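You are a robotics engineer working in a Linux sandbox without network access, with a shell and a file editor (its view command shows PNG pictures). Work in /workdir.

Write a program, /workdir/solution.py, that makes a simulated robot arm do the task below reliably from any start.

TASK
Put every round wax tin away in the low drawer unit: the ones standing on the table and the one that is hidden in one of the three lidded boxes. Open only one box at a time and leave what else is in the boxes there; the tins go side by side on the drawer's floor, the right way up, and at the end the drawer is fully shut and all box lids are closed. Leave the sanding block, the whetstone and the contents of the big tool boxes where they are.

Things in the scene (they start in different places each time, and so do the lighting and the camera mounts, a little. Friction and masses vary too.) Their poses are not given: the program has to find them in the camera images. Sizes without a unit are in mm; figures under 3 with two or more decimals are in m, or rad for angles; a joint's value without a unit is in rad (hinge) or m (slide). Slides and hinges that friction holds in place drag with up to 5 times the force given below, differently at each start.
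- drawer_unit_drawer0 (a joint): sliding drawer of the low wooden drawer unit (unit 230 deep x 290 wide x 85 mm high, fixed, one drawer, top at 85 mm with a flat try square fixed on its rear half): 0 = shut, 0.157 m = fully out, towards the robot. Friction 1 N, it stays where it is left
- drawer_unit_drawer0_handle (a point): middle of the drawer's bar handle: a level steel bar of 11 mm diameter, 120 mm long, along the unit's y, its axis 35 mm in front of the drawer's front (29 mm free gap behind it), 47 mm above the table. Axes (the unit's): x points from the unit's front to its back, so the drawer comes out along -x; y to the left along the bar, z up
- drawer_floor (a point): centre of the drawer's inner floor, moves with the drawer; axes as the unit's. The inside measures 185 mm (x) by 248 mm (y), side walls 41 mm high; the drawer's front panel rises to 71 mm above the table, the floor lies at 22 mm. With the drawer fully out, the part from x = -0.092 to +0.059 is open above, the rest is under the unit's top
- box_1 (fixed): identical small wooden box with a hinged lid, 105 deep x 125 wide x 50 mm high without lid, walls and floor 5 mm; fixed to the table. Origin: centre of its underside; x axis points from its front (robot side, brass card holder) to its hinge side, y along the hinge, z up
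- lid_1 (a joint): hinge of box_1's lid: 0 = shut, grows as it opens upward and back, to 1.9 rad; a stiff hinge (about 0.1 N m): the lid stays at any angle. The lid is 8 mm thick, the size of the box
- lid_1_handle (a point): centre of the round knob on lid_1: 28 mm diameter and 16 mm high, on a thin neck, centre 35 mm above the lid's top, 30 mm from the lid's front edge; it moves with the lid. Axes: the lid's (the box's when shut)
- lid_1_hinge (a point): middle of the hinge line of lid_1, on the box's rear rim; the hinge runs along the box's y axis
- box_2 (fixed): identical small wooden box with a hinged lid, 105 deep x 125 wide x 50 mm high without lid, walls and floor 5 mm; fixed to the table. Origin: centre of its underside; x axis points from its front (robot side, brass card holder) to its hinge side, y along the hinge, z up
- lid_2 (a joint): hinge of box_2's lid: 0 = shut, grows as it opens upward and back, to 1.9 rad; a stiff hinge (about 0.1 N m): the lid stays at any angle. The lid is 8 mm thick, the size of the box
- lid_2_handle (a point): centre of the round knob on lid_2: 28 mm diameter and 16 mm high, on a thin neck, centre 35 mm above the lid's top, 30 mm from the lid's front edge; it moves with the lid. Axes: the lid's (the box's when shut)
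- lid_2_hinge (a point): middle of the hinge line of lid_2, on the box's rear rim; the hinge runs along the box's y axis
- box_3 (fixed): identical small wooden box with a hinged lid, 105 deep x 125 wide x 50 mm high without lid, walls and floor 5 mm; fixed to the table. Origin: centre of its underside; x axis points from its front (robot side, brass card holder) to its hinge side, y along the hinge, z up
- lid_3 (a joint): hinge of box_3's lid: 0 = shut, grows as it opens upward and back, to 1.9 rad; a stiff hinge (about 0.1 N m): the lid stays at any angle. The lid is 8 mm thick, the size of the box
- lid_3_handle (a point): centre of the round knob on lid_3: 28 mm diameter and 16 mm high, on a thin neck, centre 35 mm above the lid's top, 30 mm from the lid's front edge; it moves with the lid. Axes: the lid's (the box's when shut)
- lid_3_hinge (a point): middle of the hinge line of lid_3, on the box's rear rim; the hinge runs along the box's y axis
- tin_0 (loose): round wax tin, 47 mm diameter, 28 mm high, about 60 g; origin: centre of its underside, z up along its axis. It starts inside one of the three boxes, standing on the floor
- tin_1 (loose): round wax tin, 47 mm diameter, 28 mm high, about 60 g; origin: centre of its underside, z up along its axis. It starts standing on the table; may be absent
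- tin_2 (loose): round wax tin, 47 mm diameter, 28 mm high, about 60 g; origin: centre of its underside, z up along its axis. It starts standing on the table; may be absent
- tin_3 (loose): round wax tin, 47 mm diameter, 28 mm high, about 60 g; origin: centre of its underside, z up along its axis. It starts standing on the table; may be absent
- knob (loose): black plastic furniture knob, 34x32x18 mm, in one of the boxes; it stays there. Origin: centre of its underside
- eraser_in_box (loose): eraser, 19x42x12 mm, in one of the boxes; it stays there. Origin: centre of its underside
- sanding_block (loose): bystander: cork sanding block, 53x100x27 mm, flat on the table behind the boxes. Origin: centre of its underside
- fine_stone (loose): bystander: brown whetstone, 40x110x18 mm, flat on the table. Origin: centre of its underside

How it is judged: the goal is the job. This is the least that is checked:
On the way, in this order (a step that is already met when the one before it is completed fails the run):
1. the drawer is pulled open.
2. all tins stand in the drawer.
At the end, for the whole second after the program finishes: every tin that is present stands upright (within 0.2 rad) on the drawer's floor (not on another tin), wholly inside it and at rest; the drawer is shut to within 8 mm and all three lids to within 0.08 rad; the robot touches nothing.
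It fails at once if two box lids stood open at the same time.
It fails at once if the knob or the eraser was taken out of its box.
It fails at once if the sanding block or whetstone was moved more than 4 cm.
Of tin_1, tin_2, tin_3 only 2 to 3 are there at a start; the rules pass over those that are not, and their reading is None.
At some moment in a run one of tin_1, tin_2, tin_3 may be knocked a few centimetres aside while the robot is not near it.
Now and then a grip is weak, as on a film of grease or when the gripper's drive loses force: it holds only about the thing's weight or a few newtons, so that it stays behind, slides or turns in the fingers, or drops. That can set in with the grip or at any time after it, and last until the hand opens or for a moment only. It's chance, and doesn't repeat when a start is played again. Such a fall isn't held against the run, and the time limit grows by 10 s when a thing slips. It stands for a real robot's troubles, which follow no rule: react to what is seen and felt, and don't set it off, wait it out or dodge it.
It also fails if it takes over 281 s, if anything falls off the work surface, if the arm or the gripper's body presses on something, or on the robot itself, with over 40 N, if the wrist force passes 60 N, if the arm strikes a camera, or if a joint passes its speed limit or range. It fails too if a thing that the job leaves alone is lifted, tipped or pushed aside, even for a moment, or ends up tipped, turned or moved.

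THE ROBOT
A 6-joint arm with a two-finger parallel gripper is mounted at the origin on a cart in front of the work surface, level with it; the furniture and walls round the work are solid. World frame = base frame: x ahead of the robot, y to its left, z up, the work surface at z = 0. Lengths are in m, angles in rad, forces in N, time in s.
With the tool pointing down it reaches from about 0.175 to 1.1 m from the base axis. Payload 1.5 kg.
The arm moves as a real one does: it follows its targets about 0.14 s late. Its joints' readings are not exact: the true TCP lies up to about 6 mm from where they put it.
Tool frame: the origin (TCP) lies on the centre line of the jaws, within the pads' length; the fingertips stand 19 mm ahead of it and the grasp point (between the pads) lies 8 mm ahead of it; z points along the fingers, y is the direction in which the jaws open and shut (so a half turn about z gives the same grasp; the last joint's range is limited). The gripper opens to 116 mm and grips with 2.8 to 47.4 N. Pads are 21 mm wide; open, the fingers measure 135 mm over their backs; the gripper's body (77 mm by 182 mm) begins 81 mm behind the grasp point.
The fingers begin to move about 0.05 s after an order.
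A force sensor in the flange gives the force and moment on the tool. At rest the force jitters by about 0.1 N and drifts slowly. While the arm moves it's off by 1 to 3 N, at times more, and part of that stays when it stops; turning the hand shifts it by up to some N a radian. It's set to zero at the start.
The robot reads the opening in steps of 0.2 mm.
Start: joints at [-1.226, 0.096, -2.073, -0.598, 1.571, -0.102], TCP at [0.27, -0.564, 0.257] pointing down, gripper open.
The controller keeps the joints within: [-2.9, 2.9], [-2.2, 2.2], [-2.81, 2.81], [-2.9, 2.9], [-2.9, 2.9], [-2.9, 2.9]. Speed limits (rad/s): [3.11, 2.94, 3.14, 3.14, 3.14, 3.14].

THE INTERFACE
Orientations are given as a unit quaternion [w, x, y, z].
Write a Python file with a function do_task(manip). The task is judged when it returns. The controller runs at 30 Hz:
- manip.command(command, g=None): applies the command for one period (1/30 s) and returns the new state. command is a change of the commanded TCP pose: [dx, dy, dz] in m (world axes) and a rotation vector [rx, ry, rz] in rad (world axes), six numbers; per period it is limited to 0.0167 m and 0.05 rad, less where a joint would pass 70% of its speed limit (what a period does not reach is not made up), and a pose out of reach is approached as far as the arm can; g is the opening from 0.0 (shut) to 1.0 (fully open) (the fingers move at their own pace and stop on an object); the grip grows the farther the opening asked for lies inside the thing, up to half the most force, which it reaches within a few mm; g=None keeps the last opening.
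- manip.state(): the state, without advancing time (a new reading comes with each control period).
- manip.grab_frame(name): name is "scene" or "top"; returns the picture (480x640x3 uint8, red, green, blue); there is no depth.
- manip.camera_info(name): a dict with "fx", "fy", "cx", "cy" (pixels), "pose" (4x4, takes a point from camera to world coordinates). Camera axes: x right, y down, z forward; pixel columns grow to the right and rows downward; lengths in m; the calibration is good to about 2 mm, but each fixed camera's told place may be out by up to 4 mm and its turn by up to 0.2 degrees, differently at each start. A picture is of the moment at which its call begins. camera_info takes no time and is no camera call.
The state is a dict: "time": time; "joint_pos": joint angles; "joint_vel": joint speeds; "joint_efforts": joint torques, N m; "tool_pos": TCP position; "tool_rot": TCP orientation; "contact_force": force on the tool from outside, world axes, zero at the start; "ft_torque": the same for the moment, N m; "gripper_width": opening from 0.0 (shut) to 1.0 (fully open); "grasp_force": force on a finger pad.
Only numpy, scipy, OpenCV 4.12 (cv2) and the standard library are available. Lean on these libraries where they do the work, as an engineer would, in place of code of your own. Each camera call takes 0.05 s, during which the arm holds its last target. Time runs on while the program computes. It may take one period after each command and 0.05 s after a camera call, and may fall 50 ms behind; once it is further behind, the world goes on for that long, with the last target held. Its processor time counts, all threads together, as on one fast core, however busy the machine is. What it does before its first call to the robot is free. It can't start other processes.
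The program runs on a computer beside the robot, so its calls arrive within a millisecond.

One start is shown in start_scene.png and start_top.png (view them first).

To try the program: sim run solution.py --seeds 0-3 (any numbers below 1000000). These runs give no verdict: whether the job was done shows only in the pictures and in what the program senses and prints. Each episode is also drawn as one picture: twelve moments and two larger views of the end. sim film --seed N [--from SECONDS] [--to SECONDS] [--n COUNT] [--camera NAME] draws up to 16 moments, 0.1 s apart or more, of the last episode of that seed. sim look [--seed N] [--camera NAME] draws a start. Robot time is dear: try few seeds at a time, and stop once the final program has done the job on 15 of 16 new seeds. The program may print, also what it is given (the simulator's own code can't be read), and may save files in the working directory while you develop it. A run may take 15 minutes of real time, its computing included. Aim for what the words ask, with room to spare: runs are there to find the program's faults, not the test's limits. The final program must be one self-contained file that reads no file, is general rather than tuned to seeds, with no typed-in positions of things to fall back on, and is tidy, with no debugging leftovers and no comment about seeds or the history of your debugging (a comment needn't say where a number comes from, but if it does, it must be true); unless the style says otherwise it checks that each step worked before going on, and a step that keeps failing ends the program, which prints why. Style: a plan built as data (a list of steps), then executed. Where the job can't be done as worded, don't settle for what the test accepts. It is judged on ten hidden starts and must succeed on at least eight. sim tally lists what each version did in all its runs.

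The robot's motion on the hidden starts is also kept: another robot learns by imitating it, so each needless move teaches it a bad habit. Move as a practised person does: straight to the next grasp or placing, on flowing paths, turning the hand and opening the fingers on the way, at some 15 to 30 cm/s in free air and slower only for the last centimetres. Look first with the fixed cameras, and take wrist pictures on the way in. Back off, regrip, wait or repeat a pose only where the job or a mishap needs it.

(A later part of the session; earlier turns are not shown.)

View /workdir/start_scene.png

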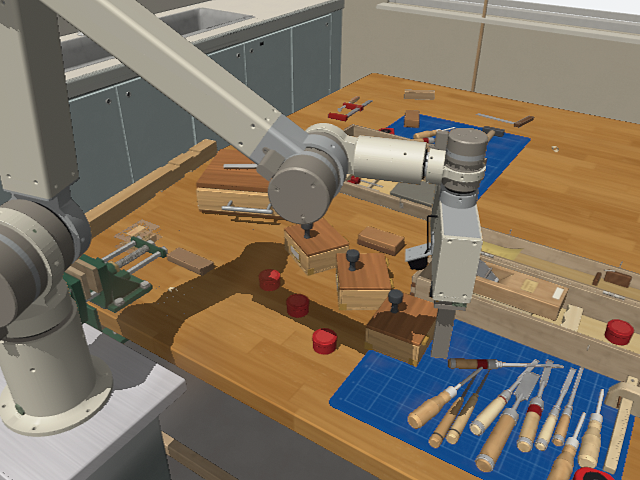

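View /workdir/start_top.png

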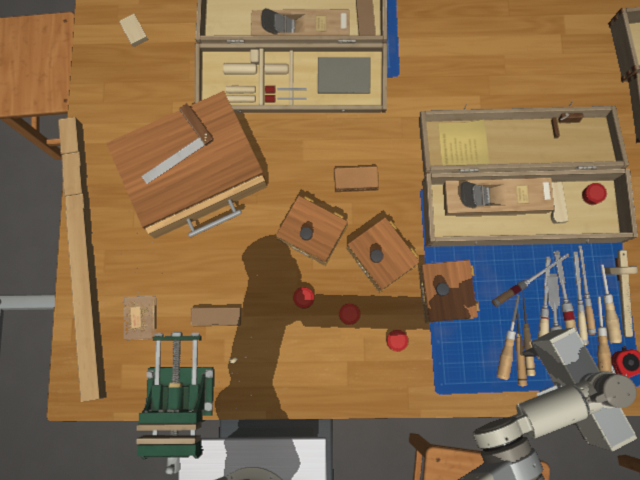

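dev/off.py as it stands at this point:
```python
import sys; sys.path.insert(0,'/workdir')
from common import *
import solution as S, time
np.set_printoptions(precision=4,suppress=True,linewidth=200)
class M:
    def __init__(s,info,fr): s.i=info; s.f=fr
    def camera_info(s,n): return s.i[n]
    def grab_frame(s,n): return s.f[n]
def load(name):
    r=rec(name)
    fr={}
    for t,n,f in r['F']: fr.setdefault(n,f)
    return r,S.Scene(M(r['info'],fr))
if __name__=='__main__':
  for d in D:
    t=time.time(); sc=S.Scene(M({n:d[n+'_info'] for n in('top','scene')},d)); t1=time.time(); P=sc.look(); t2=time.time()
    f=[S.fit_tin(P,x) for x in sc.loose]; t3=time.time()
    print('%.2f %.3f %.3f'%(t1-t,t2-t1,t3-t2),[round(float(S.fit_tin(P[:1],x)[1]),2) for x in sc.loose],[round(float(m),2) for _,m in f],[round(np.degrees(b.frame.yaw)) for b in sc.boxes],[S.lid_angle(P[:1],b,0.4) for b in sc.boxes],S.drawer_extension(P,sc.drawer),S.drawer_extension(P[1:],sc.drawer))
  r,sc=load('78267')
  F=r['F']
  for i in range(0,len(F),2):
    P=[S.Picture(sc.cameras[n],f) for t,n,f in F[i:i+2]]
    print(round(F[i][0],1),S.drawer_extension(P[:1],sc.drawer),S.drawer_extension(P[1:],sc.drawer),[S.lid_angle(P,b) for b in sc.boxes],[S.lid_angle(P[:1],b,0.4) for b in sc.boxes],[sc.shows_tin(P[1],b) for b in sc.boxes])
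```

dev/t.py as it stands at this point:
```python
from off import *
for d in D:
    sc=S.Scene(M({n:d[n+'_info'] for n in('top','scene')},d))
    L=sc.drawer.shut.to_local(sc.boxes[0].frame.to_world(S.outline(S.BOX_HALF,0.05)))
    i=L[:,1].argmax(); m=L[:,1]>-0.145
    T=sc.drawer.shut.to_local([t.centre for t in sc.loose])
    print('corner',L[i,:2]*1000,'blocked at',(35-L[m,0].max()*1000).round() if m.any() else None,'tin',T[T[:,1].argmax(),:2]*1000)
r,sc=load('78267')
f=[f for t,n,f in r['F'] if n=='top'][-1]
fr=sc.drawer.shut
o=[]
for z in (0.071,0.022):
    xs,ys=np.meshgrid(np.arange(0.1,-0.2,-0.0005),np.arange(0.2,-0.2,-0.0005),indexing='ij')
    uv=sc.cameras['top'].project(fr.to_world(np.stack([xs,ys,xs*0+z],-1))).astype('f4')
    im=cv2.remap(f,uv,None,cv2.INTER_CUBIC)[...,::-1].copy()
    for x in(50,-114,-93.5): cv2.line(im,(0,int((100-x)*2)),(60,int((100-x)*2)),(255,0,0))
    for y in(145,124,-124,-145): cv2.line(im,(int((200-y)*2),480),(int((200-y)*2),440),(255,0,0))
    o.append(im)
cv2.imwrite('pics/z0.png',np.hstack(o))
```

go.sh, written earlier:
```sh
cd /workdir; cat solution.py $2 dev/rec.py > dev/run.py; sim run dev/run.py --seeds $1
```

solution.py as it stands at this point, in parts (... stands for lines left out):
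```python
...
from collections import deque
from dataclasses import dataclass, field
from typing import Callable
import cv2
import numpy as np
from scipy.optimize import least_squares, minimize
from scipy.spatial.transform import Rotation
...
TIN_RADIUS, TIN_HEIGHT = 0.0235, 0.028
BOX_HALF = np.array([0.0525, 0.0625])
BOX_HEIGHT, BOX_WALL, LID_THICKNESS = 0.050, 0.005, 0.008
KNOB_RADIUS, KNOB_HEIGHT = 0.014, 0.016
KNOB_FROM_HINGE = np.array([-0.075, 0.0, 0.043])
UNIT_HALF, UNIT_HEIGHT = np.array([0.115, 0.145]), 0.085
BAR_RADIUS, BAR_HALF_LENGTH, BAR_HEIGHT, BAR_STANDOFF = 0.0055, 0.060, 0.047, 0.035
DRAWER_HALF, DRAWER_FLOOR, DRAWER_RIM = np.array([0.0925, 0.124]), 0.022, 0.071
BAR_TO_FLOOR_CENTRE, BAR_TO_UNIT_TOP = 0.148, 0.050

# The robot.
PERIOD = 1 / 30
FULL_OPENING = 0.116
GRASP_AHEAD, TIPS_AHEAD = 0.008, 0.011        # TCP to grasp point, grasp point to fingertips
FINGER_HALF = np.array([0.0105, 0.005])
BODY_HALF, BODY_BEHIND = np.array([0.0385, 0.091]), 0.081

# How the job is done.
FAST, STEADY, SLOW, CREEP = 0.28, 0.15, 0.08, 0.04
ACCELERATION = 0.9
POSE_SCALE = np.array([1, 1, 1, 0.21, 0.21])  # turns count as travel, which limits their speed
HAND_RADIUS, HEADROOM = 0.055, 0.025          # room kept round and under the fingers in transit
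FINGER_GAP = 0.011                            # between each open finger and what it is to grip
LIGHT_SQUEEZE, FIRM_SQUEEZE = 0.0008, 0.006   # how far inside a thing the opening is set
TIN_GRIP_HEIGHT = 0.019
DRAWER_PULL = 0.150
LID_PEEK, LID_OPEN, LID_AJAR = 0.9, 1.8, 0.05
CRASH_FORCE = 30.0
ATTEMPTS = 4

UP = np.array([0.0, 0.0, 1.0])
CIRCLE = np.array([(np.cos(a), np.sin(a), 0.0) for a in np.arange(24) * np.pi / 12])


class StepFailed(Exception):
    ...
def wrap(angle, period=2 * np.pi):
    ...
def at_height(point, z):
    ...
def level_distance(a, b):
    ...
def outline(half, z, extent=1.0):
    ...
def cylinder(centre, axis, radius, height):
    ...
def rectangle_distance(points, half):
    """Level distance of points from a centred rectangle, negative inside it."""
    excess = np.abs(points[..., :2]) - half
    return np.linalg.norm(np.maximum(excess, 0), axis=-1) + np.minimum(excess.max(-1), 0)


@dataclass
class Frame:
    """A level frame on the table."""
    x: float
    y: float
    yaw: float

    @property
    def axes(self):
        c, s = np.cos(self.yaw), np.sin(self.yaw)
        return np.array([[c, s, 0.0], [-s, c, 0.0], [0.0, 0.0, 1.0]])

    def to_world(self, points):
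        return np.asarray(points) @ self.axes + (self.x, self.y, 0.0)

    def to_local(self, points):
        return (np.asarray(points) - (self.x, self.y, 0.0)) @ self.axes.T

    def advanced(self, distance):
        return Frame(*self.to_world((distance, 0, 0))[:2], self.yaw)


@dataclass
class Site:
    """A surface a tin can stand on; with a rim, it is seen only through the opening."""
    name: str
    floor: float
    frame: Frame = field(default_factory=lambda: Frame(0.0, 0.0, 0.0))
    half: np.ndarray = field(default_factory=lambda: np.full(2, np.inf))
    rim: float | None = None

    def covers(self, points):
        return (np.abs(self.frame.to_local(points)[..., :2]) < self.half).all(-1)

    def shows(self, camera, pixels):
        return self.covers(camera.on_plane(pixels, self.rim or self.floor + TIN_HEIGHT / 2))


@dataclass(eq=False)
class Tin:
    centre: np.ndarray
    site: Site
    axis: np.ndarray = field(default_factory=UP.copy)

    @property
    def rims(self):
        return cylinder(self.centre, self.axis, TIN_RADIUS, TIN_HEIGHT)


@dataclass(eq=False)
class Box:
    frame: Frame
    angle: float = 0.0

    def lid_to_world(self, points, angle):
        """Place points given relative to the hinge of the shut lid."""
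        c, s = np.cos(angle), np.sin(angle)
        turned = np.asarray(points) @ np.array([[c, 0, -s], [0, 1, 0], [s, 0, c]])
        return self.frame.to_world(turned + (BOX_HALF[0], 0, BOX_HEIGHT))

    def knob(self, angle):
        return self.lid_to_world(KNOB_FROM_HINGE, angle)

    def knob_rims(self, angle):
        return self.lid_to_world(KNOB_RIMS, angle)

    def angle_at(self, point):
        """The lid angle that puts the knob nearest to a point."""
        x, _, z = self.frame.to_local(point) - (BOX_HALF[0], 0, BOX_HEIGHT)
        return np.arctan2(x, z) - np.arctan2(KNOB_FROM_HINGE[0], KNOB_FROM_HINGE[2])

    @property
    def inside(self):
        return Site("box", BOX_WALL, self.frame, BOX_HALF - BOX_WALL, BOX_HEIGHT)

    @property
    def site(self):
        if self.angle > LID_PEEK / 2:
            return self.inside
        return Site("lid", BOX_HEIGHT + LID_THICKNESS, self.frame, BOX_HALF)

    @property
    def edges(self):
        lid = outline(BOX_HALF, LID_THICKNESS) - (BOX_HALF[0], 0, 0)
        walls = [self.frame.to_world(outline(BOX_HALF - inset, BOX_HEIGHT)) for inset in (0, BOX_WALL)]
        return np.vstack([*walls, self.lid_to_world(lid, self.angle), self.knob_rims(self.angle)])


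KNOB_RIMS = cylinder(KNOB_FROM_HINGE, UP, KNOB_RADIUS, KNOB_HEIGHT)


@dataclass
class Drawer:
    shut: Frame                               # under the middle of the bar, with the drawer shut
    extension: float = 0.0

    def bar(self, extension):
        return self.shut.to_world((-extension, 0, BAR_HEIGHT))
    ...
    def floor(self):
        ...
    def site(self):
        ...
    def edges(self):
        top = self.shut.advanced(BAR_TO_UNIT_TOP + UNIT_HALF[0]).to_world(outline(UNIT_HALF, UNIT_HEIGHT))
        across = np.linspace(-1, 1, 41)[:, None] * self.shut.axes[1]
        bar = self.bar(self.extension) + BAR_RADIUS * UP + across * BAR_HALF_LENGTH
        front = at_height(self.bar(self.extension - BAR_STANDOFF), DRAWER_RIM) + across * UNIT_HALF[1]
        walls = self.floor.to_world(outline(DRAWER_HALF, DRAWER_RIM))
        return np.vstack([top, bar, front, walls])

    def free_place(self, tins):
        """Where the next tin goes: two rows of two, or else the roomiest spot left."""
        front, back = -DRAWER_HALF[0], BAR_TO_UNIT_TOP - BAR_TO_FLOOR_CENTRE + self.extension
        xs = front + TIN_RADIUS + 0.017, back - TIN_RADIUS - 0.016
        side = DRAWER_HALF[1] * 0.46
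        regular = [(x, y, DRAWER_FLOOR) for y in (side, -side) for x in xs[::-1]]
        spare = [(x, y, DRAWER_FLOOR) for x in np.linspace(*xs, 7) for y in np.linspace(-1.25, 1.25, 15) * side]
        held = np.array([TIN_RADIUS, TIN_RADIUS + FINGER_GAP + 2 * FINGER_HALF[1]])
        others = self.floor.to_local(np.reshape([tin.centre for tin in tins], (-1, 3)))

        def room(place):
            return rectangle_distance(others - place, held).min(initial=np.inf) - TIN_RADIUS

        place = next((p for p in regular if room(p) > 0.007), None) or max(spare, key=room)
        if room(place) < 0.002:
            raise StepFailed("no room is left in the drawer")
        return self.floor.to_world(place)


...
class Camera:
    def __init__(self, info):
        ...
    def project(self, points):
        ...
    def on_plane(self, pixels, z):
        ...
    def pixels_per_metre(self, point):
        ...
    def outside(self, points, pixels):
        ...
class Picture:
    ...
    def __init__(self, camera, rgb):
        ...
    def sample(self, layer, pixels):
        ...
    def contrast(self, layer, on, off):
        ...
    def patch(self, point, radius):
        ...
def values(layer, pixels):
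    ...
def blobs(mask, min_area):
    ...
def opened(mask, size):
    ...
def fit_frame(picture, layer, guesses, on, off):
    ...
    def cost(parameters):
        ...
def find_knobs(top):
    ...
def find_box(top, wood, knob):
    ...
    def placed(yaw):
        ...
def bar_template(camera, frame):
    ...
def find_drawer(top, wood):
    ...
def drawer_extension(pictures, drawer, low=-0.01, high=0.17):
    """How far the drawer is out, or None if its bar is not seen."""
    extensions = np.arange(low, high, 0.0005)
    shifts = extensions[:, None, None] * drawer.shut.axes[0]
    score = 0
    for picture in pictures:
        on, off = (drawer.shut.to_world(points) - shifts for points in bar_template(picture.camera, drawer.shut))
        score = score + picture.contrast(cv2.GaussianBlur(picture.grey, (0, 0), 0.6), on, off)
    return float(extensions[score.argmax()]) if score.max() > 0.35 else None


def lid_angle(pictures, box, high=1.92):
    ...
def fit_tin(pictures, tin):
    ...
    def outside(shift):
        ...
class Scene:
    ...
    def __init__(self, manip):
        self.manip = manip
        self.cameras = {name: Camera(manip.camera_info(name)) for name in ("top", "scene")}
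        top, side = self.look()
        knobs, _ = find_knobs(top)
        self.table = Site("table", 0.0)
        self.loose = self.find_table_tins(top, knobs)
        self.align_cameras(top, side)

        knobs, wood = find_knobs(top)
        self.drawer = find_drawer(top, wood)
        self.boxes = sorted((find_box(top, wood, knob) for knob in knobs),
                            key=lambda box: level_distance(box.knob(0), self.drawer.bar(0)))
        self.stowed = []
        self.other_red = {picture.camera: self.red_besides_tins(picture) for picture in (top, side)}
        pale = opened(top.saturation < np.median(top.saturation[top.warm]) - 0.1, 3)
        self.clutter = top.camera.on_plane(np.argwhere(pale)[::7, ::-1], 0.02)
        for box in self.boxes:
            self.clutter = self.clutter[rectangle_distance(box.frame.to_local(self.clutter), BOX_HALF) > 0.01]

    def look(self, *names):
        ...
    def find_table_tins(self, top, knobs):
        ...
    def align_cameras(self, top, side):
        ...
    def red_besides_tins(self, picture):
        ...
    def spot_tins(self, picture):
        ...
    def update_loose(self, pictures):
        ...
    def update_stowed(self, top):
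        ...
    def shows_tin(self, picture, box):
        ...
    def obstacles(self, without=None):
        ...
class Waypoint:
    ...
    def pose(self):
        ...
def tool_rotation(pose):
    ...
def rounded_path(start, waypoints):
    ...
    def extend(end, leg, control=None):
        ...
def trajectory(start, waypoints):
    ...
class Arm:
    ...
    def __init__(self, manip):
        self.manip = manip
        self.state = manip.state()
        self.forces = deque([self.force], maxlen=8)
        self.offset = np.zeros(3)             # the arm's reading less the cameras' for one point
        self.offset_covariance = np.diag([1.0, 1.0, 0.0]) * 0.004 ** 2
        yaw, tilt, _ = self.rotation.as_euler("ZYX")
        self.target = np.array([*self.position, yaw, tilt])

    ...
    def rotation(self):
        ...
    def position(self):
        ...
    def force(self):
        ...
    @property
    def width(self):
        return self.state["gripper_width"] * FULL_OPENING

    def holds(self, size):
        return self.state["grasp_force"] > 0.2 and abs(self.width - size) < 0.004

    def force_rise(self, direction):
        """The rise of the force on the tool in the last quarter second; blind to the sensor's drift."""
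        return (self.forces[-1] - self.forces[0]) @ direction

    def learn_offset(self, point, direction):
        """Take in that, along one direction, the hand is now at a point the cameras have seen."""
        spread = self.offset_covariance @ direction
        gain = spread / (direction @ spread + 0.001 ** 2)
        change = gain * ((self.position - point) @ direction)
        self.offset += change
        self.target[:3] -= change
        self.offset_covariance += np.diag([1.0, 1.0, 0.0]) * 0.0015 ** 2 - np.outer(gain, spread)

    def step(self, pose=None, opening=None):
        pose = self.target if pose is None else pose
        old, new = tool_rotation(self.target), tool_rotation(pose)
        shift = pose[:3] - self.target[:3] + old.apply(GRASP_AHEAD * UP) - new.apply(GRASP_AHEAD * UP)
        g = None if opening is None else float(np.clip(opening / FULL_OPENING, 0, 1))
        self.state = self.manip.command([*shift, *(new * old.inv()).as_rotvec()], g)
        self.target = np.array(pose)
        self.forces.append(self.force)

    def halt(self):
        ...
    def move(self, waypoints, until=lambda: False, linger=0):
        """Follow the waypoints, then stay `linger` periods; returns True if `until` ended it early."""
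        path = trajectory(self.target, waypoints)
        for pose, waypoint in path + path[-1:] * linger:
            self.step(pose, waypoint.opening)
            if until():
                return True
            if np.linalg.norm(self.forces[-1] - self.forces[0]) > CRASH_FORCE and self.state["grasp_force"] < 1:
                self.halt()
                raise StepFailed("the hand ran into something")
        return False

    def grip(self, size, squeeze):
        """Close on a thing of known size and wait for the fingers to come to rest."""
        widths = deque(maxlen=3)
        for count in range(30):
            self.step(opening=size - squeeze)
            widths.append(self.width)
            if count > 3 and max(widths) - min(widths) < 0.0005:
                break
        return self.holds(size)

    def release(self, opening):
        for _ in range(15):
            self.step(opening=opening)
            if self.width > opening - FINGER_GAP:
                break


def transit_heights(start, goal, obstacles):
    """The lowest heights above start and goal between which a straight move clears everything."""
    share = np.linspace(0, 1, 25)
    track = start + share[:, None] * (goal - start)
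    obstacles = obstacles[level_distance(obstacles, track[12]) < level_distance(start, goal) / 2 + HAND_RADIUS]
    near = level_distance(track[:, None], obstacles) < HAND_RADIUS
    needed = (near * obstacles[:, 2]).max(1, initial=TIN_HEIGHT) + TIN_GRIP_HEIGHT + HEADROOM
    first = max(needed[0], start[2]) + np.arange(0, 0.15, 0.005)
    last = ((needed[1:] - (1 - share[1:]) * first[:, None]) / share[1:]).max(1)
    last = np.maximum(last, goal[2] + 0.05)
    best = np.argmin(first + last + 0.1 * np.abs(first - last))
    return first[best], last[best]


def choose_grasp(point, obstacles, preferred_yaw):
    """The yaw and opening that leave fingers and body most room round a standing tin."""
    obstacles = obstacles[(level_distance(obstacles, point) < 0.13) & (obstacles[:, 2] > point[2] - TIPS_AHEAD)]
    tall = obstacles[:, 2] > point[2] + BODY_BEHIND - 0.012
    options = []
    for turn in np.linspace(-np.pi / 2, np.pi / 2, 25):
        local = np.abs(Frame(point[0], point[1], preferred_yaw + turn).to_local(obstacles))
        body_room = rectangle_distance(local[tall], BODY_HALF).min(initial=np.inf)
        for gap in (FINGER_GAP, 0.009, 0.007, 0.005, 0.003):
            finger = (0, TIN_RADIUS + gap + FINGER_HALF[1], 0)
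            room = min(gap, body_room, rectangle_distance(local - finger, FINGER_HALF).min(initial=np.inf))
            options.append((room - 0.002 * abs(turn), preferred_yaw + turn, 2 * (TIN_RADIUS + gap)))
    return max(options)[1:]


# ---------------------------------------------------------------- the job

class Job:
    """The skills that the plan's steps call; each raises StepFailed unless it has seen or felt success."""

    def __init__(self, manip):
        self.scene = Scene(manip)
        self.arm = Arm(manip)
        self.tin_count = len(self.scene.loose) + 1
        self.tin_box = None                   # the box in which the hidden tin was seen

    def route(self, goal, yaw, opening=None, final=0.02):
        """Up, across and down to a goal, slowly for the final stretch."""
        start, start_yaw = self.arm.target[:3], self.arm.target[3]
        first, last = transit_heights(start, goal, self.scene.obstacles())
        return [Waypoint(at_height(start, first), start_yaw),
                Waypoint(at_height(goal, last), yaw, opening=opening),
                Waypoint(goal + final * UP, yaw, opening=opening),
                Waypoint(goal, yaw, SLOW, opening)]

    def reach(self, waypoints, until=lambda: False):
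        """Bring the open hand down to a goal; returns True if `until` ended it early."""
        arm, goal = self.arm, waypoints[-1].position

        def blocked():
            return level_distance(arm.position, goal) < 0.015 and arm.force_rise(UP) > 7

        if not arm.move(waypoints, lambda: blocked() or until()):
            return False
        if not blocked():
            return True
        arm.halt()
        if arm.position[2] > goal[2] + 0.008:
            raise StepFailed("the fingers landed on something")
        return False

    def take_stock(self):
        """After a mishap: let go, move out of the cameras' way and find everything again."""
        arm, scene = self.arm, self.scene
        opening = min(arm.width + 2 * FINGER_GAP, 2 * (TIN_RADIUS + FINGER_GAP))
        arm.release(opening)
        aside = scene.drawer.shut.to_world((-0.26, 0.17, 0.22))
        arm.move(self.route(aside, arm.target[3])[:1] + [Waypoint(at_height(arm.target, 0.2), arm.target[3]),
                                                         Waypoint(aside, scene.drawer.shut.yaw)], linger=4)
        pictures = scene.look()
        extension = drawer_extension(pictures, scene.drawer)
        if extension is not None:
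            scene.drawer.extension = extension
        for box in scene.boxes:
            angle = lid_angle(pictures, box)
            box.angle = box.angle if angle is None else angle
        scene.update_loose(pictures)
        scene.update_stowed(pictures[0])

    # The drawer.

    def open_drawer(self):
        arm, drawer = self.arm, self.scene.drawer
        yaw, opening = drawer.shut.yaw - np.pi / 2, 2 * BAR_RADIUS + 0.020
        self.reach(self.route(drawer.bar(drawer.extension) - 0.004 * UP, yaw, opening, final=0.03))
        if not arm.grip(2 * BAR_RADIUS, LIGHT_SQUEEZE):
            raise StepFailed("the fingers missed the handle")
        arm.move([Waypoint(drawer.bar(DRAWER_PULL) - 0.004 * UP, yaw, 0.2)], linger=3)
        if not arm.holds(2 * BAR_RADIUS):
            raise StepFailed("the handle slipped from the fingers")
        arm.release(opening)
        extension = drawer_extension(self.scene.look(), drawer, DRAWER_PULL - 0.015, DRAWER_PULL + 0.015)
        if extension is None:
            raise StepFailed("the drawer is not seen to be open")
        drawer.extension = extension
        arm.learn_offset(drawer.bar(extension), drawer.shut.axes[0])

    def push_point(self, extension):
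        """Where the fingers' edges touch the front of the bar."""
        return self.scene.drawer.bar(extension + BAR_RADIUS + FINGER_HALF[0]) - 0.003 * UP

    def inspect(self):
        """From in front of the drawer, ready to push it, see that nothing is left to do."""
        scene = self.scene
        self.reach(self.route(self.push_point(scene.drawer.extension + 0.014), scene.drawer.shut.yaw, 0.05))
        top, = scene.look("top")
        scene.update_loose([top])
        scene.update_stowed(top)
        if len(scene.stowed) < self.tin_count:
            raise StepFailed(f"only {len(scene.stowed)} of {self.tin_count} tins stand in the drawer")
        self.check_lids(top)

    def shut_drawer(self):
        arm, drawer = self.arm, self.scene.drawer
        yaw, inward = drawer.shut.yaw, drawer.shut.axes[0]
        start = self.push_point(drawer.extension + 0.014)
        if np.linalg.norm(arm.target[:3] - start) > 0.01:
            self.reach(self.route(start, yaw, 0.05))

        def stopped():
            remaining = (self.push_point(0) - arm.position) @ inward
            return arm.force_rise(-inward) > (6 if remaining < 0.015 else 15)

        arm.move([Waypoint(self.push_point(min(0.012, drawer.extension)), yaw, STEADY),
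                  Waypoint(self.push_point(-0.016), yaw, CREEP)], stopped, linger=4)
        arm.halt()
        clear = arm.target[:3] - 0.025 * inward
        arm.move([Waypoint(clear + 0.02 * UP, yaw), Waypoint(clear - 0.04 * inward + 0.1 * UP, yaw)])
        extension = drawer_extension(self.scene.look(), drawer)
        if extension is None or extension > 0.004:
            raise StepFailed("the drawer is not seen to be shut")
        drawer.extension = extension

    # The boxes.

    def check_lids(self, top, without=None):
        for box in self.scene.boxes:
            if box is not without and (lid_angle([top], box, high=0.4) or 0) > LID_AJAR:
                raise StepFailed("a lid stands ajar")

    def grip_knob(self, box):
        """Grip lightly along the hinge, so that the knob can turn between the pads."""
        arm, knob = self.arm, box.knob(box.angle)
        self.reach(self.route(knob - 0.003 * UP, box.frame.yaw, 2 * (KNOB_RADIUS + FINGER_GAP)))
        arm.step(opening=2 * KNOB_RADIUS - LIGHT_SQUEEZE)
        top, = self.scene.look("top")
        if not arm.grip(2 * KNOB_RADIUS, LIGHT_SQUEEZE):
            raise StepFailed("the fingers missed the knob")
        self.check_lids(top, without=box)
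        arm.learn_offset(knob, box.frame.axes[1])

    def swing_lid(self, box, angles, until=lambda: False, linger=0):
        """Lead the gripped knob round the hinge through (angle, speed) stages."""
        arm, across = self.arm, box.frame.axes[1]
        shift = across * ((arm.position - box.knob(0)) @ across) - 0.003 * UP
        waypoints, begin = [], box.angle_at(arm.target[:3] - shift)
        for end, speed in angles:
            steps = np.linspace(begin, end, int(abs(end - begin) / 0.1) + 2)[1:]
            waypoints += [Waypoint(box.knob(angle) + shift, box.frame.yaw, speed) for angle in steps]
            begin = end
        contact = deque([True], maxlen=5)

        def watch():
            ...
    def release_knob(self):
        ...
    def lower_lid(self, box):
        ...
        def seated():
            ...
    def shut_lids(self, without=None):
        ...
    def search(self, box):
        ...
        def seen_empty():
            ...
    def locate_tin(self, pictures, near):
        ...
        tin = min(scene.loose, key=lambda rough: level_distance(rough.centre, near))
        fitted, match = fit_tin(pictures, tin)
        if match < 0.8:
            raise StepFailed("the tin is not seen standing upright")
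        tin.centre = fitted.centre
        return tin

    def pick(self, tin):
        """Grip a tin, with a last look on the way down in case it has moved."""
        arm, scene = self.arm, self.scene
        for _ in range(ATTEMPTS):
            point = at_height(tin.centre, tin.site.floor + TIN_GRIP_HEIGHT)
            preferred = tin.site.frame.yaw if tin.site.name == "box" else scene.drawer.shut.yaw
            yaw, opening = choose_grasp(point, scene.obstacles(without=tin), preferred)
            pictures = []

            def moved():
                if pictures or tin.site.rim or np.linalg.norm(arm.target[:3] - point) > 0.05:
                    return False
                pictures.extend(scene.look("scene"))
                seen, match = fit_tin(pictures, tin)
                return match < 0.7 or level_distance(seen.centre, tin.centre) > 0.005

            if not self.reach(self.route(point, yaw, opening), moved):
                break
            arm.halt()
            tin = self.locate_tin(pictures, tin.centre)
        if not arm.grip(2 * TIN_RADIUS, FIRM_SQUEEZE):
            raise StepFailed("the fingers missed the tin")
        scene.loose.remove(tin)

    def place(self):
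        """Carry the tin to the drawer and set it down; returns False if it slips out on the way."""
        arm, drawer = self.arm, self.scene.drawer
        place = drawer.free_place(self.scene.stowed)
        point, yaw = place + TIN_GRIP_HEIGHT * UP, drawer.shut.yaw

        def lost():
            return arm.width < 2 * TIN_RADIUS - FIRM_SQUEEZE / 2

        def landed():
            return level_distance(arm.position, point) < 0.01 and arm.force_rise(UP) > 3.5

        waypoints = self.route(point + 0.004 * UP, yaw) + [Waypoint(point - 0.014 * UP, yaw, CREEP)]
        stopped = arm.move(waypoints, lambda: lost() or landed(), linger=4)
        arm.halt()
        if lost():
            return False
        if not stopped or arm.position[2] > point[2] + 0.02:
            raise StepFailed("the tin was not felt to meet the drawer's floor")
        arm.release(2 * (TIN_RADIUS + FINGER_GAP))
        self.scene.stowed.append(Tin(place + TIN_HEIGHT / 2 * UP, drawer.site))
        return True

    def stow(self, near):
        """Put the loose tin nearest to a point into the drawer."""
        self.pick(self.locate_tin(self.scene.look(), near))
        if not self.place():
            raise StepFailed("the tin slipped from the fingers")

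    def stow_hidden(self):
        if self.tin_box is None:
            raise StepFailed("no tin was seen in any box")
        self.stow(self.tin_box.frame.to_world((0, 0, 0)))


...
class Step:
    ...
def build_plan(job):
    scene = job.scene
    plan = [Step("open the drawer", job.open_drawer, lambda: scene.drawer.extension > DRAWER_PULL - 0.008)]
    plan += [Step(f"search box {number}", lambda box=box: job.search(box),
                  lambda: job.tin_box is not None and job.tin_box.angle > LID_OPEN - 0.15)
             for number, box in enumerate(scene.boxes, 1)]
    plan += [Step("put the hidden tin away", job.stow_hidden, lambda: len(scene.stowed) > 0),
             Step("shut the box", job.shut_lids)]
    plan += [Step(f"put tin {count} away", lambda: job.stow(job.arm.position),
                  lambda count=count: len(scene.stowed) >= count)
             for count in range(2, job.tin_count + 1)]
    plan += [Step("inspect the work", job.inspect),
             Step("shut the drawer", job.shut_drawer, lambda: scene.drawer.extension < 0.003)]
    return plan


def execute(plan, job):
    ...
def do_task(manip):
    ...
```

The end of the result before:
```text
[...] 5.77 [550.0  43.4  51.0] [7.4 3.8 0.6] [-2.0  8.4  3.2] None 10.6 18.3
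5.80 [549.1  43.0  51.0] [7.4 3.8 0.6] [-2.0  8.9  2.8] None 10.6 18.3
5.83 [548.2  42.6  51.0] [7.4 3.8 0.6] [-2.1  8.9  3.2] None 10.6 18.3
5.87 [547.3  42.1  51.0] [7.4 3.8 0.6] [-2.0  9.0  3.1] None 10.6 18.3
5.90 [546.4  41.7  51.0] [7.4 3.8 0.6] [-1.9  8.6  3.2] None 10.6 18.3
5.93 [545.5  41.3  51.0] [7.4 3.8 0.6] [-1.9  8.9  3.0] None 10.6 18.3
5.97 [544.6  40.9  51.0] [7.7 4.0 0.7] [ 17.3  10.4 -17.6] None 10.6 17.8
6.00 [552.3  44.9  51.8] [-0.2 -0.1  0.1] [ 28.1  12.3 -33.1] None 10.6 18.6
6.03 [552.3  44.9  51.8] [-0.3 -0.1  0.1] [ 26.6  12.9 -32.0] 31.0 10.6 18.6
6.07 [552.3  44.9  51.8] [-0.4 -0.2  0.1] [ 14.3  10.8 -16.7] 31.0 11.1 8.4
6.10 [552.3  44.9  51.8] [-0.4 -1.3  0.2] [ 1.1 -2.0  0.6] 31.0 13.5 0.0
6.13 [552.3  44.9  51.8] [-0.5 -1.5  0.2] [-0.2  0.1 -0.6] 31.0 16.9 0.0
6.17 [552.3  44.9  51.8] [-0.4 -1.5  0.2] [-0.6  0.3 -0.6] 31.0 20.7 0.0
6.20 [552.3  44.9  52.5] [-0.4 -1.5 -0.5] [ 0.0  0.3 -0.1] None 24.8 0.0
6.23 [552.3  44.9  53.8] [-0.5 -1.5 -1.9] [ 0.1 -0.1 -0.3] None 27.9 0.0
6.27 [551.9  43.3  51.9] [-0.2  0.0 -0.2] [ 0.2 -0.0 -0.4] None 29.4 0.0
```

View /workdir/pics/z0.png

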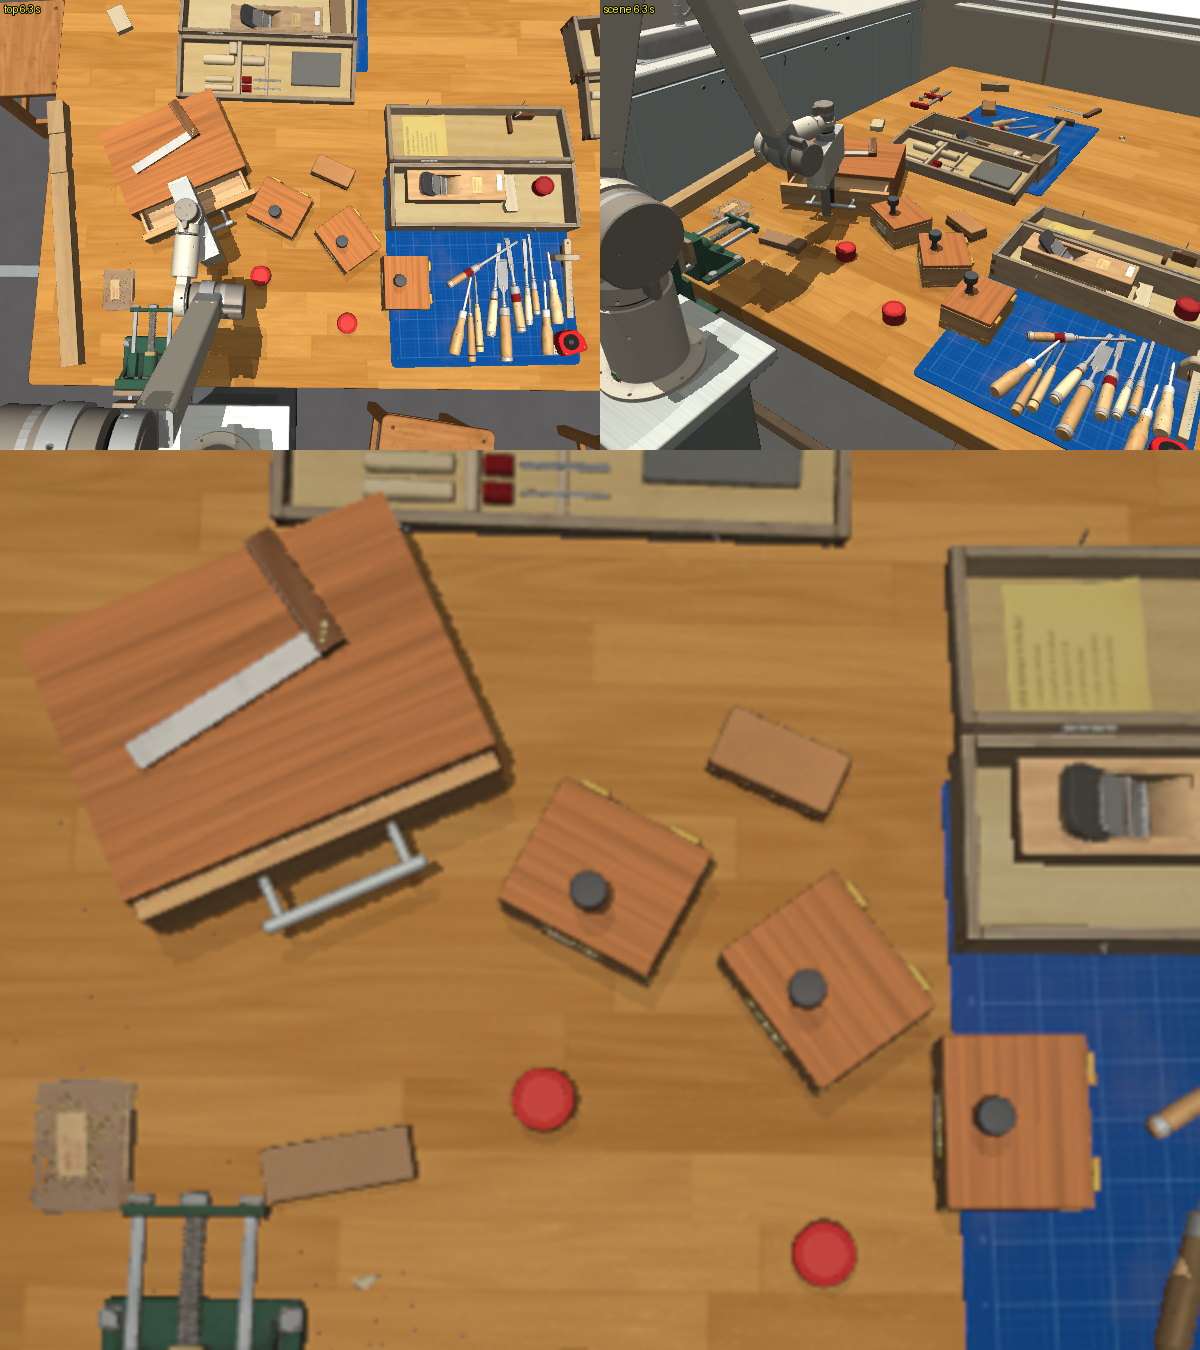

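```bash
cd /workdir; cat > dev/lay.py <<'E'
import numpy as np
from scipy.optimize import differential_evolution
R=23.5
def rd(p,h):
    e=np.abs(p)-h; return np.linalg.norm(np.maximum(e,0),axis=-1)+np.minimum(e.max(-1),0)
def clear(v,W,n):
    v=v.T.reshape(-1,n,3); m=np.full(len(v),99.)
    for i in range(n):
        x,y,a=v[:,i].T; c,s=np.cos(a),np.sin(a); L=R+10
        ex=np.maximum(R,10.5*abs(c)+L*abs(s)); ey=np.maximum(R,10.5*abs(s)+L*abs(c))
        m=np.minimum(m,np.minimum(W/2-abs(x)-ex,124-abs(y)-ey))
        for j in range(i):
            d=v[:,j,:2]-v[:,i,:2]; l=np.stack([d[:,0]*c+d[:,1]*s,-d[:,0]*s+d[:,1]*c],-1)
            m=np.minimum(m,np.minimum(np.linalg.norm(d,axis=1)-2*R,rd(l,np.array([10.5,L]))-R))
    return m
np.set_printoptions(precision=0,suppress=True,linewidth=200)
for W in (54,60,66,72,80,90,100,110,120,130,144):
    best=min((differential_evolution(lambda v:-clear(v,W,4),[(-W/2+R,W/2-R),(-100,100),(-1.6,1.6)]*4,vectorized=True,updating='deferred',popsize=30,maxiter=1500,tol=1e-4,seed=s,polish=False) for s in range(3)),key=lambda r:r.fun)
    print(W,round(-best.fun,1),(best.x.reshape(4,3)*[1,1,57.3]).ravel())
E
python3 dev/lay.py
```

```text
54 2.0 [  1.  29.  -2.  -1. -29.  -3.   0. -88.  -0.  -1.  88.   0.]
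60 3.2 [ -3.  87.  -0.  -3. -87.  -0.   3.  28. -25.   0. -30.  32.]
66 4.9 [ -5.  29.   2.   0.  86.  36.   5. -86.   0.  -0. -28. -36.]
72 6.7 [  6. -29. -16.  -6.  84.  -0.  -0.  28. -39.  -0. -85.  39.]
80 8.2 [ -0. -85.  47.  -0.  85.  47.   0. -28.  47.   0.  28. -47.]
90 11.5 [ -9. -31.  25.  -0.  89.  90.   0. -89. -90.  -1.  29.  51.]
100 13.7 [ 13. -28. -22.  -3. -87.  90. -11.  28. -28.   3.  87.  90.]
110 15.4 [-16.  27.  11.   6.  85.  90.  16. -27. -23.  -6. -85.  90.]
120 17.1 [  9. -83.  90. -19. -25. -25.  19.  26.  23.  -9.  83. -90.]
130 19.3 [-22. -25.  -3.  22.  25.  12. -12.  81. -90.  12. -81.  90.]
144 22.4 [-26. -23. -17.  26.  23.  19. -16.  78. -89.  16. -78. -89.]
```

```bash
cd /workdir; python3 - <<'E'
s=open('solution.py').read()
def sub(a,b,new):
    global s
    i=s.index(a); j=s.index(b,i); s=s[:i]+new+s[j:]
def rep(a,b):
    global s
    assert s.count(a)==1,(a,s.count(a)); s=s.replace(a,b)
rep("BAR_TO_FLOOR_CENTRE, BAR_TO_UNIT_TOP = 0.148, 0.050\n","BAR_TO_FLOOR_CENTRE, BAR_TO_UNIT_TOP, PANEL_HALF_WIDTH = 0.148, 0.050, 0.1415\n")
rep("FAST, STEADY, SLOW, CREEP = 0.28, 0.15, 0.08, 0.04","FAST, STEADY, SLOW, CREEP = 0.28, 0.16, 0.07, 0.013   # m/s; the stiff arm may only creep into a hard stop")
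rep("LIGHT_SQUEEZE, FIRM_SQUEEZE = 0.0008, 0.006   # how far inside a thing the opening is set","SQUEEZE = 0.0008                              # opening set this far inside a thing: a grip of some 12 N")
s=s.replace(", LIGHT_SQUEEZE)",")").replace(", FIRM_SQUEEZE)",")").replace("LIGHT_SQUEEZE","SQUEEZE")
rep("def grip(self, size, squeeze):","def grip(self, size):"); rep("size - squeeze","size - SQUEEZE")
rep("across * UNIT_HALF[1]","across * PANEL_HALF_WIDTH")
rep('''    extension: float = 0.0

    def bar(''','''    extension: float = 0.0
    zeros: dict = field(default_factory=dict)  # the extension each camera tells with the drawer shut

    def bar(''')
sub("    def free_place(","# ------",'''    @property
    def open_part(self):
        """Front and rear end of the floor's part that is open above."""
        return -DRAWER_HALF[0], BAR_TO_UNIT_TOP - BAR_TO_FLOOR_CENTRE + self.extension

    def snags(self, boxes):
        """The stretch of travel (from, to) in which the front panel may run into a box, or None."""
        def in_the_way(margin):
            points = self.shut.to_local(np.vstack([box.frame.to_world(outline(BOX_HALF + margin, 0)) for box in boxes]))
            return BAR_STANDOFF - points[np.abs(points[:, 1]) < PANEL_HALF_WIDTH, 0]

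        maybe, surely = in_the_way(0.004), in_the_way(-0.004)
        if maybe.size and maybe.min() < DRAWER_PULL:
            return maybe.min(), min(surely.min() if surely.size else maybe.max(), DRAWER_PULL)
        return None

    def room(self, places, others):
        """The clearance round a held tin at places (x, y, turn of the hand) on the floor, among other tins."""
        x, y, turn = places.T
        c, s = np.cos(turn), np.sin(turn)
        held = np.array([FINGER_HALF[0], TIN_RADIUS + 2 * FINGER_HALF[1]])
        reach_x = np.maximum(TIN_RADIUS, held[0] * abs(c) + held[1] * abs(s))
        reach_y = np.maximum(TIN_RADIUS, held[0] * abs(s) + held[1] * abs(c))
        front, back = self.open_part
        rooms = [x - reach_x - front, back - x - reach_x, DRAWER_HALF[1] - abs(y) - reach_y]
        for other in others:
            dx, dy = other[0] - x, other[1] - y
            fingers = rectangle_distance(np.column_stack([dx * c + dy * s, dy * c - dx * s]), held)
            rooms.append(np.minimum(fingers, np.hypot(dx, dy) - TIN_RADIUS) - TIN_RADIUS)
        return np.min(rooms, axis=0)

    def arrange(self, tins, count):
        """Places (x, y, turn) for `count` more tins, and the least clearance among them.

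        They go in one row from the left, spaced and with the hand turned so as to leave most room.
        If a tin that fell in spoils the row, the gaps that are left are filled instead.
        """
        others = [self.floor.to_local(tin.centre) for tin in tins]
        front, back = self.open_part
        turns = np.linspace(-np.pi / 2, 0, 13)

        def grid(*axes):
            return np.stack(np.meshgrid(*axes, indexing="ij"), -1).reshape(-1, len(axes))

        def fill(places, wanted):
            chosen, least = [], np.inf
            for _ in range(count):
                room = self.room(places, others + chosen)
                index = np.argmax(room >= min(wanted, room.max()))
                chosen.append(places[index])
                least = min(least, room[index])
            return chosen, least

        middle = (front + back) / 2
        slots = np.arange(len(tins) + count)[::-1] - (len(tins) + count - 1) / 2
        pitches, row_turns = grid(np.arange(0.050, 0.085, 0.001), turns).T
        rows = [np.column_stack([np.full_like(pitches, middle), slot * pitches, row_turns]) for slot in slots]
        rooms = np.min([self.room(row, [earlier.T for earlier in rows[:i]]) for i, row in enumerate(rows)], axis=0)
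        best = np.argmax(np.minimum(rooms, 0.015) - 1e-5 * row_turns - 1e-4 * pitches)
        row = fill(np.array([row[best] for row in rows]), 0.0)
        if row[1] > min(0.005, rooms[best] / 2):
            return row
        anywhere = grid(np.linspace(0.1, -0.1, 51), np.linspace(back - 0.03, front + 0.03, 9), np.append(turns, -turns))
        return max(row, *(fill(anywhere[:, [1, 0, 2]], wanted) for wanted in (0.008, 0.004)), key=lambda plan: plan[1])


''')
rep("extensions = np.arange(low, high, 0.0005)\n    shifts = extensions[:, None, None] * drawer.shut.axes[0]\n","extensions = np.arange(low, high, 0.0005)\n")
rep("        on, off = (drawer.shut.to_world(points) - shifts","        shifts = (extensions + drawer.zeros.get(picture.camera, 0.0))[:, None, None] * drawer.shut.axes[0]\n        on, off = (drawer.shut.to_world(points) - shifts")
rep("        self.boxes = sorted(","        self.drawer.zeros[side.camera] = drawer_extension([side], self.drawer, high=0.01) or 0.0\n        self.boxes = sorted(")
rep('''        self.target = np.array(pose)
        self.forces.append''','''        self.target = np.array(pose)
        self.forces.append''')
rep('''            if np.linalg.norm(self.forces[-1] - self.forces[0]) > CRASH_FORCE and self.state["grasp_force"] < 1:''','''            if np.linalg.norm(self.force) > CRASH_FORCE:''')
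rep("CRASH_FORCE = 30.0","CRASH_FORCE = 40.0")
sub("    def release(self, opening):","def transit_heights",'''    def release(self, opening):
        """Start opening the fingers and wait until they are clear of what they held."""
        clear = min(self.width + 0.004, opening - 0.001)
        for _ in range(15):
            self.step(opening=opening)
            if self.width > clear:
                break
        self.forces.extend([self.force] * self.forces.maxlen)


''')
sub("    def open_drawer(","    # The boxes.",'''    def open_drawer(self):
        """Pull the drawer out as far as it will come: a box may stand in its way."""
        arm, scene, drawer = self.arm, self.scene, self.scene.drawer
        yaw, inward, opening = drawer.shut.yaw - np.pi / 2, drawer.shut.axes[0], 2 * BAR_RADIUS + 0.020

        def pull(extension, speed):
            return Waypoint(drawer.bar(extension) - 0.004 * UP, yaw, speed)

        def measure():
            felt = -drawer.shut.to_local(arm.position)[0]
            seen = drawer_extension(scene.look("scene"), drawer, felt - 0.012, felt + 0.012)
            if seen is not None:
                arm.learn_offset(drawer.bar(seen), inward)
            drawer.extension = -drawer.shut.to_local(arm.position)[0]

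        self.reach(self.route(pull(drawer.extension, SLOW).position, yaw, opening, final=0.03))
        if not arm.grip(2 * BAR_RADIUS):
            raise StepFailed("the fingers missed the handle")
        measure()
        stages = [(DRAWER_PULL, 0.2)]
        if snag := drawer.snags(scene.boxes):
            stages = [(snag[0] - 0.008, 0.2), (snag[0] - 0.001, SLOW / 2), (snag[1], CREEP), (DRAWER_PULL, STEADY)]
        if arm.move([pull(*stage) for stage in stages if stage[0] > drawer.extension],
                    lambda: arm.force_rise(inward, 3) > 8, linger=4):
            arm.halt()
        if not arm.holds(2 * BAR_RADIUS):
            raise StepFailed("the handle slipped from the fingers")
        measure()
        arm.release(opening)
        if drawer.extension < (snag[0] if snag else DRAWER_PULL) - 0.01:
            raise StepFailed("the drawer stuck")
        self.drawer_out = True

    def push_point(self, extension):
        """Where the open hand, turned as it is, touches the front of the bar."""
        drawer, turn = self.scene.drawer, self.arm.target[3] - self.scene.drawer.shut.yaw
        reach = FINGER_HALF[0] * abs(np.cos(turn)) + (PUSH_OPENING / 2 + 2 * FINGER_HALF[1]) * abs(np.sin(turn))
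        return drawer.bar(extension + BAR_RADIUS + reach) - 0.003 * UP

    def face_drawer(self):
        start = self.push_point(self.scene.drawer.extension + 0.014)
        if np.linalg.norm(self.arm.target[:3] - start) > 0.01:
            self.reach(self.route(start, self.arm.target[3], PUSH_OPENING))

    def inspect(self):
        """From in front of the drawer, ready to push it, see that nothing is left to do."""
        scene = self.scene
        self.face_drawer()
        top, = scene.look("top")
        scene.update_loose([top])
        scene.update_stowed(top)
        if len(scene.stowed) < self.tin_count:
            raise StepFailed(f"only {len(scene.stowed)} of {self.tin_count} tins stand in the drawer")
        self.check_lids(top)

    def shut_drawer(self):
        arm, drawer = self.arm, self.scene.drawer
        self.face_drawer()
        yaw, inward = arm.target[3], drawer.shut.axes[0]
        stages = [(0.013, STEADY), (0.005, SLOW / 2), (-0.012, CREEP)]

        def stopped():
            remaining = (self.push_point(0) - arm.position) @ inward
            return arm.force_rise(-inward, 4) > (5 if remaining < 0.01 else 15)

        arm.move([Waypoint(self.push_point(end), yaw, speed) for end, speed in stages
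                  if end < drawer.extension + 0.01], stopped)
        arm.halt()
        clear = arm.target[:3] - 0.02 * inward
        arm.move([Waypoint(clear + 0.015 * UP, yaw), Waypoint(clear - 0.04 * inward + 0.1 * UP, yaw)])
        extension = drawer_extension(self.scene.look(), drawer)
        if extension is None or extension > 0.004:
            raise StepFailed("the drawer is not seen to be shut")
        drawer.extension = extension

''')
rep("DRAWER_PULL = 0.150\n","DRAWER_PULL = 0.150\nPUSH_OPENING = 0.055\n")
sub("    def force_rise(","    def learn_offset",'''    def force_rise(self, direction, periods=7):
        """The rise of the force on the tool over the last few periods; blind to the sensor's drift."""
        return (self.forces[-1] - self.forces[-1 - periods]) @ direction

''')
rep("deque([self.force], maxlen=8)","deque([self.force] * 8, maxlen=8)")
rep("        self.tin_box = None ","        self.drawer_out = False\n        self.tin_box = None ")
rep("lambda: scene.drawer.extension > DRAWER_PULL - 0.008)","lambda: job.drawer_out)")
rep('''        scene.loose.remove(tin)
''','''        scene.loose.remove(tin)
        return Frame(0, 0, yaw).to_local(point - arm.position) * (1, 0, 1)
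''')
sub("    def place(self):","    def stow_hidden",'''    def place(self, spot, room, hold):
        """Carry the tin to a spot (x, y, turn) in the drawer and set it down."""
        arm, drawer = self.arm, self.scene.drawer
        place, yaw = drawer.floor.to_world((spot[0], spot[1], DRAWER_FLOOR)), drawer.shut.yaw + spot[2]
        point = place + TIN_GRIP_HEIGHT * UP - Frame(0, 0, yaw).to_world(hold)
        contact = deque([True], maxlen=3)

        def lost():
            return not any(contact)

        def watch():
            contact.append(arm.holds(2 * TIN_RADIUS))
            return lost() or (level_distance(arm.position, point) < 0.01 and arm.force_rise(UP, 4) > 3.5)

        arm.move(self.route(point - 0.001 * UP, yaw), watch, linger=5)
        arm.halt()
        if lost():
            raise StepFailed("the tin slipped from the fingers")
        if arm.position[2] > point[2] + 0.02:
            raise StepFailed("the tin met something above the drawer's floor")
        arm.release(2 * (TIN_RADIUS + np.clip(room / 2, 0.002, 0.005)))
        self.scene.stowed.append(Tin(at_height(arm.position, DRAWER_FLOOR + TIN_HEIGHT / 2) + Frame(0, 0, yaw).to_world(hold * (1, 0, 0)), drawer.site))

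    def stow(self, near):
        """Put the loose tin nearest to a point into the drawer."""
        scene = self.scene
        spots, room = scene.drawer.arrange(scene.stowed, self.tin_count - len(scene.stowed))
        print('   spot', spots[0], room)
        hold = self.pick(self.locate_tin(scene.look(), near), scene.drawer.shut.yaw + spots[0][2])
        self.place(spots[0], room, hold)

''')
rep("    def pick(self, tin):","    def pick(self, tin, next_yaw):")
rep('else scene.drawer.shut.yaw\n','else next_yaw\n')
open('solution.py','w').write(s)
E
cat > dev/t.py <<'E'
from off import *
for e in (55,60,66,72,78,86,96,110,130,150):
  for n in (3,4):
    d=S.Drawer(S.Frame(0.6,0.1,0.3),e/1000); t=time.time(); p,r=d.arrange([],n); t=time.time()-t
    tins=[];out=[]
    for k in range(n):
        p,rr=d.arrange(tins,n-k); tins.append(S.Tin(d.floor.to_world((p[0][0],p[0][1]+0.001,0)),None)); out.append((round(p[0][1]*1000),round(np.degrees(p[0][2])),round(float(rr)*1000,1)))
    print(e,n,'%.3f'%t,out)
E
python3 dev/t.py; bash dev/go.sh 2-3 dev/log.py
```

```text
55 3 0.001 [(60, -22, 1.3), (0, -22, 1.3), (-60, -22, 1.3)]
55 4 0.001 [(89, 0, 1.3), (30, 0, 1.3), (-30, 0, 1.3), (-89, 0, 1.3)]
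60 3 0.001 [(63, -22, 3.8), (0, -22, 3.8), (-63, -22, 3.8)]
60 4 0.001 [(89, 0, 2.0), (30, 0, 2.0), (-30, 0, 2.0), (-89, 0, 2.0)]
66 3 0.001 [(66, -22, 6.8), (0, -22, 6.8), (-66, -22, 6.8)]
66 4 0.001 [(89, 0, 2.0), (30, 0, 2.0), (-30, 0, 2.0), (-89, 0, 2.0)]
72 3 0.001 [(69, -22, 9.8), (0, -22, 9.8), (-69, -22, 9.8)]
72 4 0.001 [(87, -38, 4.0), (29, -38, 4.0), (-29, -38, 4.0), (-87, -38, 4.0)]
78 3 0.001 [(72, -22, 12.8), (0, -22, 12.8), (-72, -22, 12.8)]
78 4 0.001 [(83, -45, 5.1), (28, -45, 5.1), (-28, -45, 5.1), (-83, -45, 5.1)]
86 3 0.001 [(74, -22, 15.0), (0, -22, 15.0), (-74, -22, 15.0)]
86 4 0.001 [(83, -53, 7.3), (28, -53, 7.3), (-28, -53, 7.3), (-83, -53, 7.3)]
96 3 0.001 [(70, -38, 15.4), (0, -38, 15.4), (-70, -38, 16.4)]
96 4 0.001 [(89, -90, 11.8), (30, -90, 11.8), (-30, -90, 11.8), (-89, -90, 11.8)]
110 3 0.001 [(62, -90, 15.0), (0, -90, 15.0), (-62, -90, 16.0)]
110 4 0.001 [(89, -90, 12.0), (30, -90, 12.0), (-30, -90, 12.0), (-89, -90, 12.0)]
130 3 0.001 [(62, -90, 15.0), (0, -90, 15.0), (-62, -90, 16.0)]
130 4 0.001 [(89, -90, 12.0), (30, -90, 12.0), (-30, -90, 12.0), (-89, -90, 12.0)]
150 3 0.001 [(62, -90, 15.0), (0, -90, 15.0), (-62, -90, 16.0)]
150 4 0.001 [(89, -90, 12.0), (30, -90, 12.0), (-30, -90, 12.0), (-89, -90, 12.0)]
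seed 2: ran (47.08 s, 0.28 s of it while the program computed)
  peaks (forces smoothed over 0.04 s; joint_speed as a share of its limit): {'wrist_N': 33.0, 'joint_speed': 0.35}
  printed:
      0.00 /workdir/data/s02005.pkl
      4.42    resid 2.0 offset [1.821 0.478 0.   ]
      7.00    resid -0.0 offset [1.821 0.478 0.   ]
      7.18 open the drawer: done
      9.67    resid -4.7 offset [ 2.435 -4.835  0.   ]
     11.68 search box 1: done
     13.70    resid -1.8 offset [ 0.88  -5.008  0.   ]
     15.72 search box 2: done
     17.70    resid -0.8 offset [ 0.175 -4.668  0.   ]
     19.15 search box 3: done
     19.15    spot [-0.021  0.062 -1.571] 0.015000000000000013
     19.15    grasp [ 0.449 -0.424  0.024] turn 0.00 open 0.069
     25.32 put the hidden tin away: done
     29.37    resid -0.5 offset [-0.212 -4.637  0.   ]
     30.83 shut the box: done
     30.83    spot [-0.021  0.    -1.571] 0.015000000000000013
     30.83    grasp [ 0.371 -0.311  0.019] turn 0.00 open 0.069
     36.12 put tin 2 away: done
     36.12    spot [-0.021 -0.062 -1.571] 0.014751656207310046
     36.12    grasp [ 0.437 -0.077  0.019] turn 0.00 open 0.069
     40.80 put tin 3 away: done
     42.57    stowed [-22.13  -63.098] err [-1.139 -0.295] 0.94
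     42.57    stowed [-21.664  -0.308] err [-0.909 -0.06 ] 0.92
     42.57    stowed [-22.087  61.792] err [-0.934 -0.608] 0.92
     42.57 inspect the work: done
     45.58 shut the drawer: done
     45.58 all tins are put away
seed 3: ran (42.03 s, 0.36 s of it while the program computed)
  peaks (forces smoothed over 0.04 s; joint_speed as a share of its limit): {'wrist_N': 28.3, 'joint_speed': 0.37}
  printed:
      0.00 /workdir/data/s97344.pkl
      4.42    resid 5.0 offset [4.41  1.642 0.   ]
      6.34    resid -0.5 offset [4.053 1.509 0.   ]
      6.53 open the drawer: done
      8.88    resid -2.3 offset [ 4.564 -1.131  0.   ]
     10.89 search box 1: done
     12.88    resid -2.4 offset [ 2.505 -1.419  0.   ]
     14.32 search box 2: done
     14.32    spot [-0.049  0.087 -1.571] 0.010073202880725884
     14.32    grasp [ 0.555 -0.294  0.024] turn 0.00 open 0.065
     16.73 put the hidden tin away: attempt 1 failed, the fingers missed the tin
     20.02    spot [-0.049  0.086 -0.916] 0.009776282055149865
     20.02    grasp [ 0.555 -0.294  0.024] turn 0.00 open 0.065
     23.56 put the hidden tin away: attempt 2 failed, the fingers missed the tin
     26.86    spot [-0.049  0.086 -0.916] 0.009776282055149865
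     26.86    grasp [ 0.556 -0.294  0.024] turn 0.00 open 0.065
     30.39 put the hidden tin away: attempt 3 failed, the fingers missed the tin
     33.69    spot [-0.049  0.086 -0.916] 0.009776282055149865
     33.69    grasp [ 0.556 -0.294  0.024] turn 0.00 open 0.065
     37.23 put the hidden tin away: attempt 4 failed, the fingers missed the tin
     40.52 stopped: could not put the hidden tin away
seed 2 drawn, picture: /workdir/pics/film_20_2.png
seed 3 drawn, picture: /workdir/pics/film_20_3.png
2 run
```

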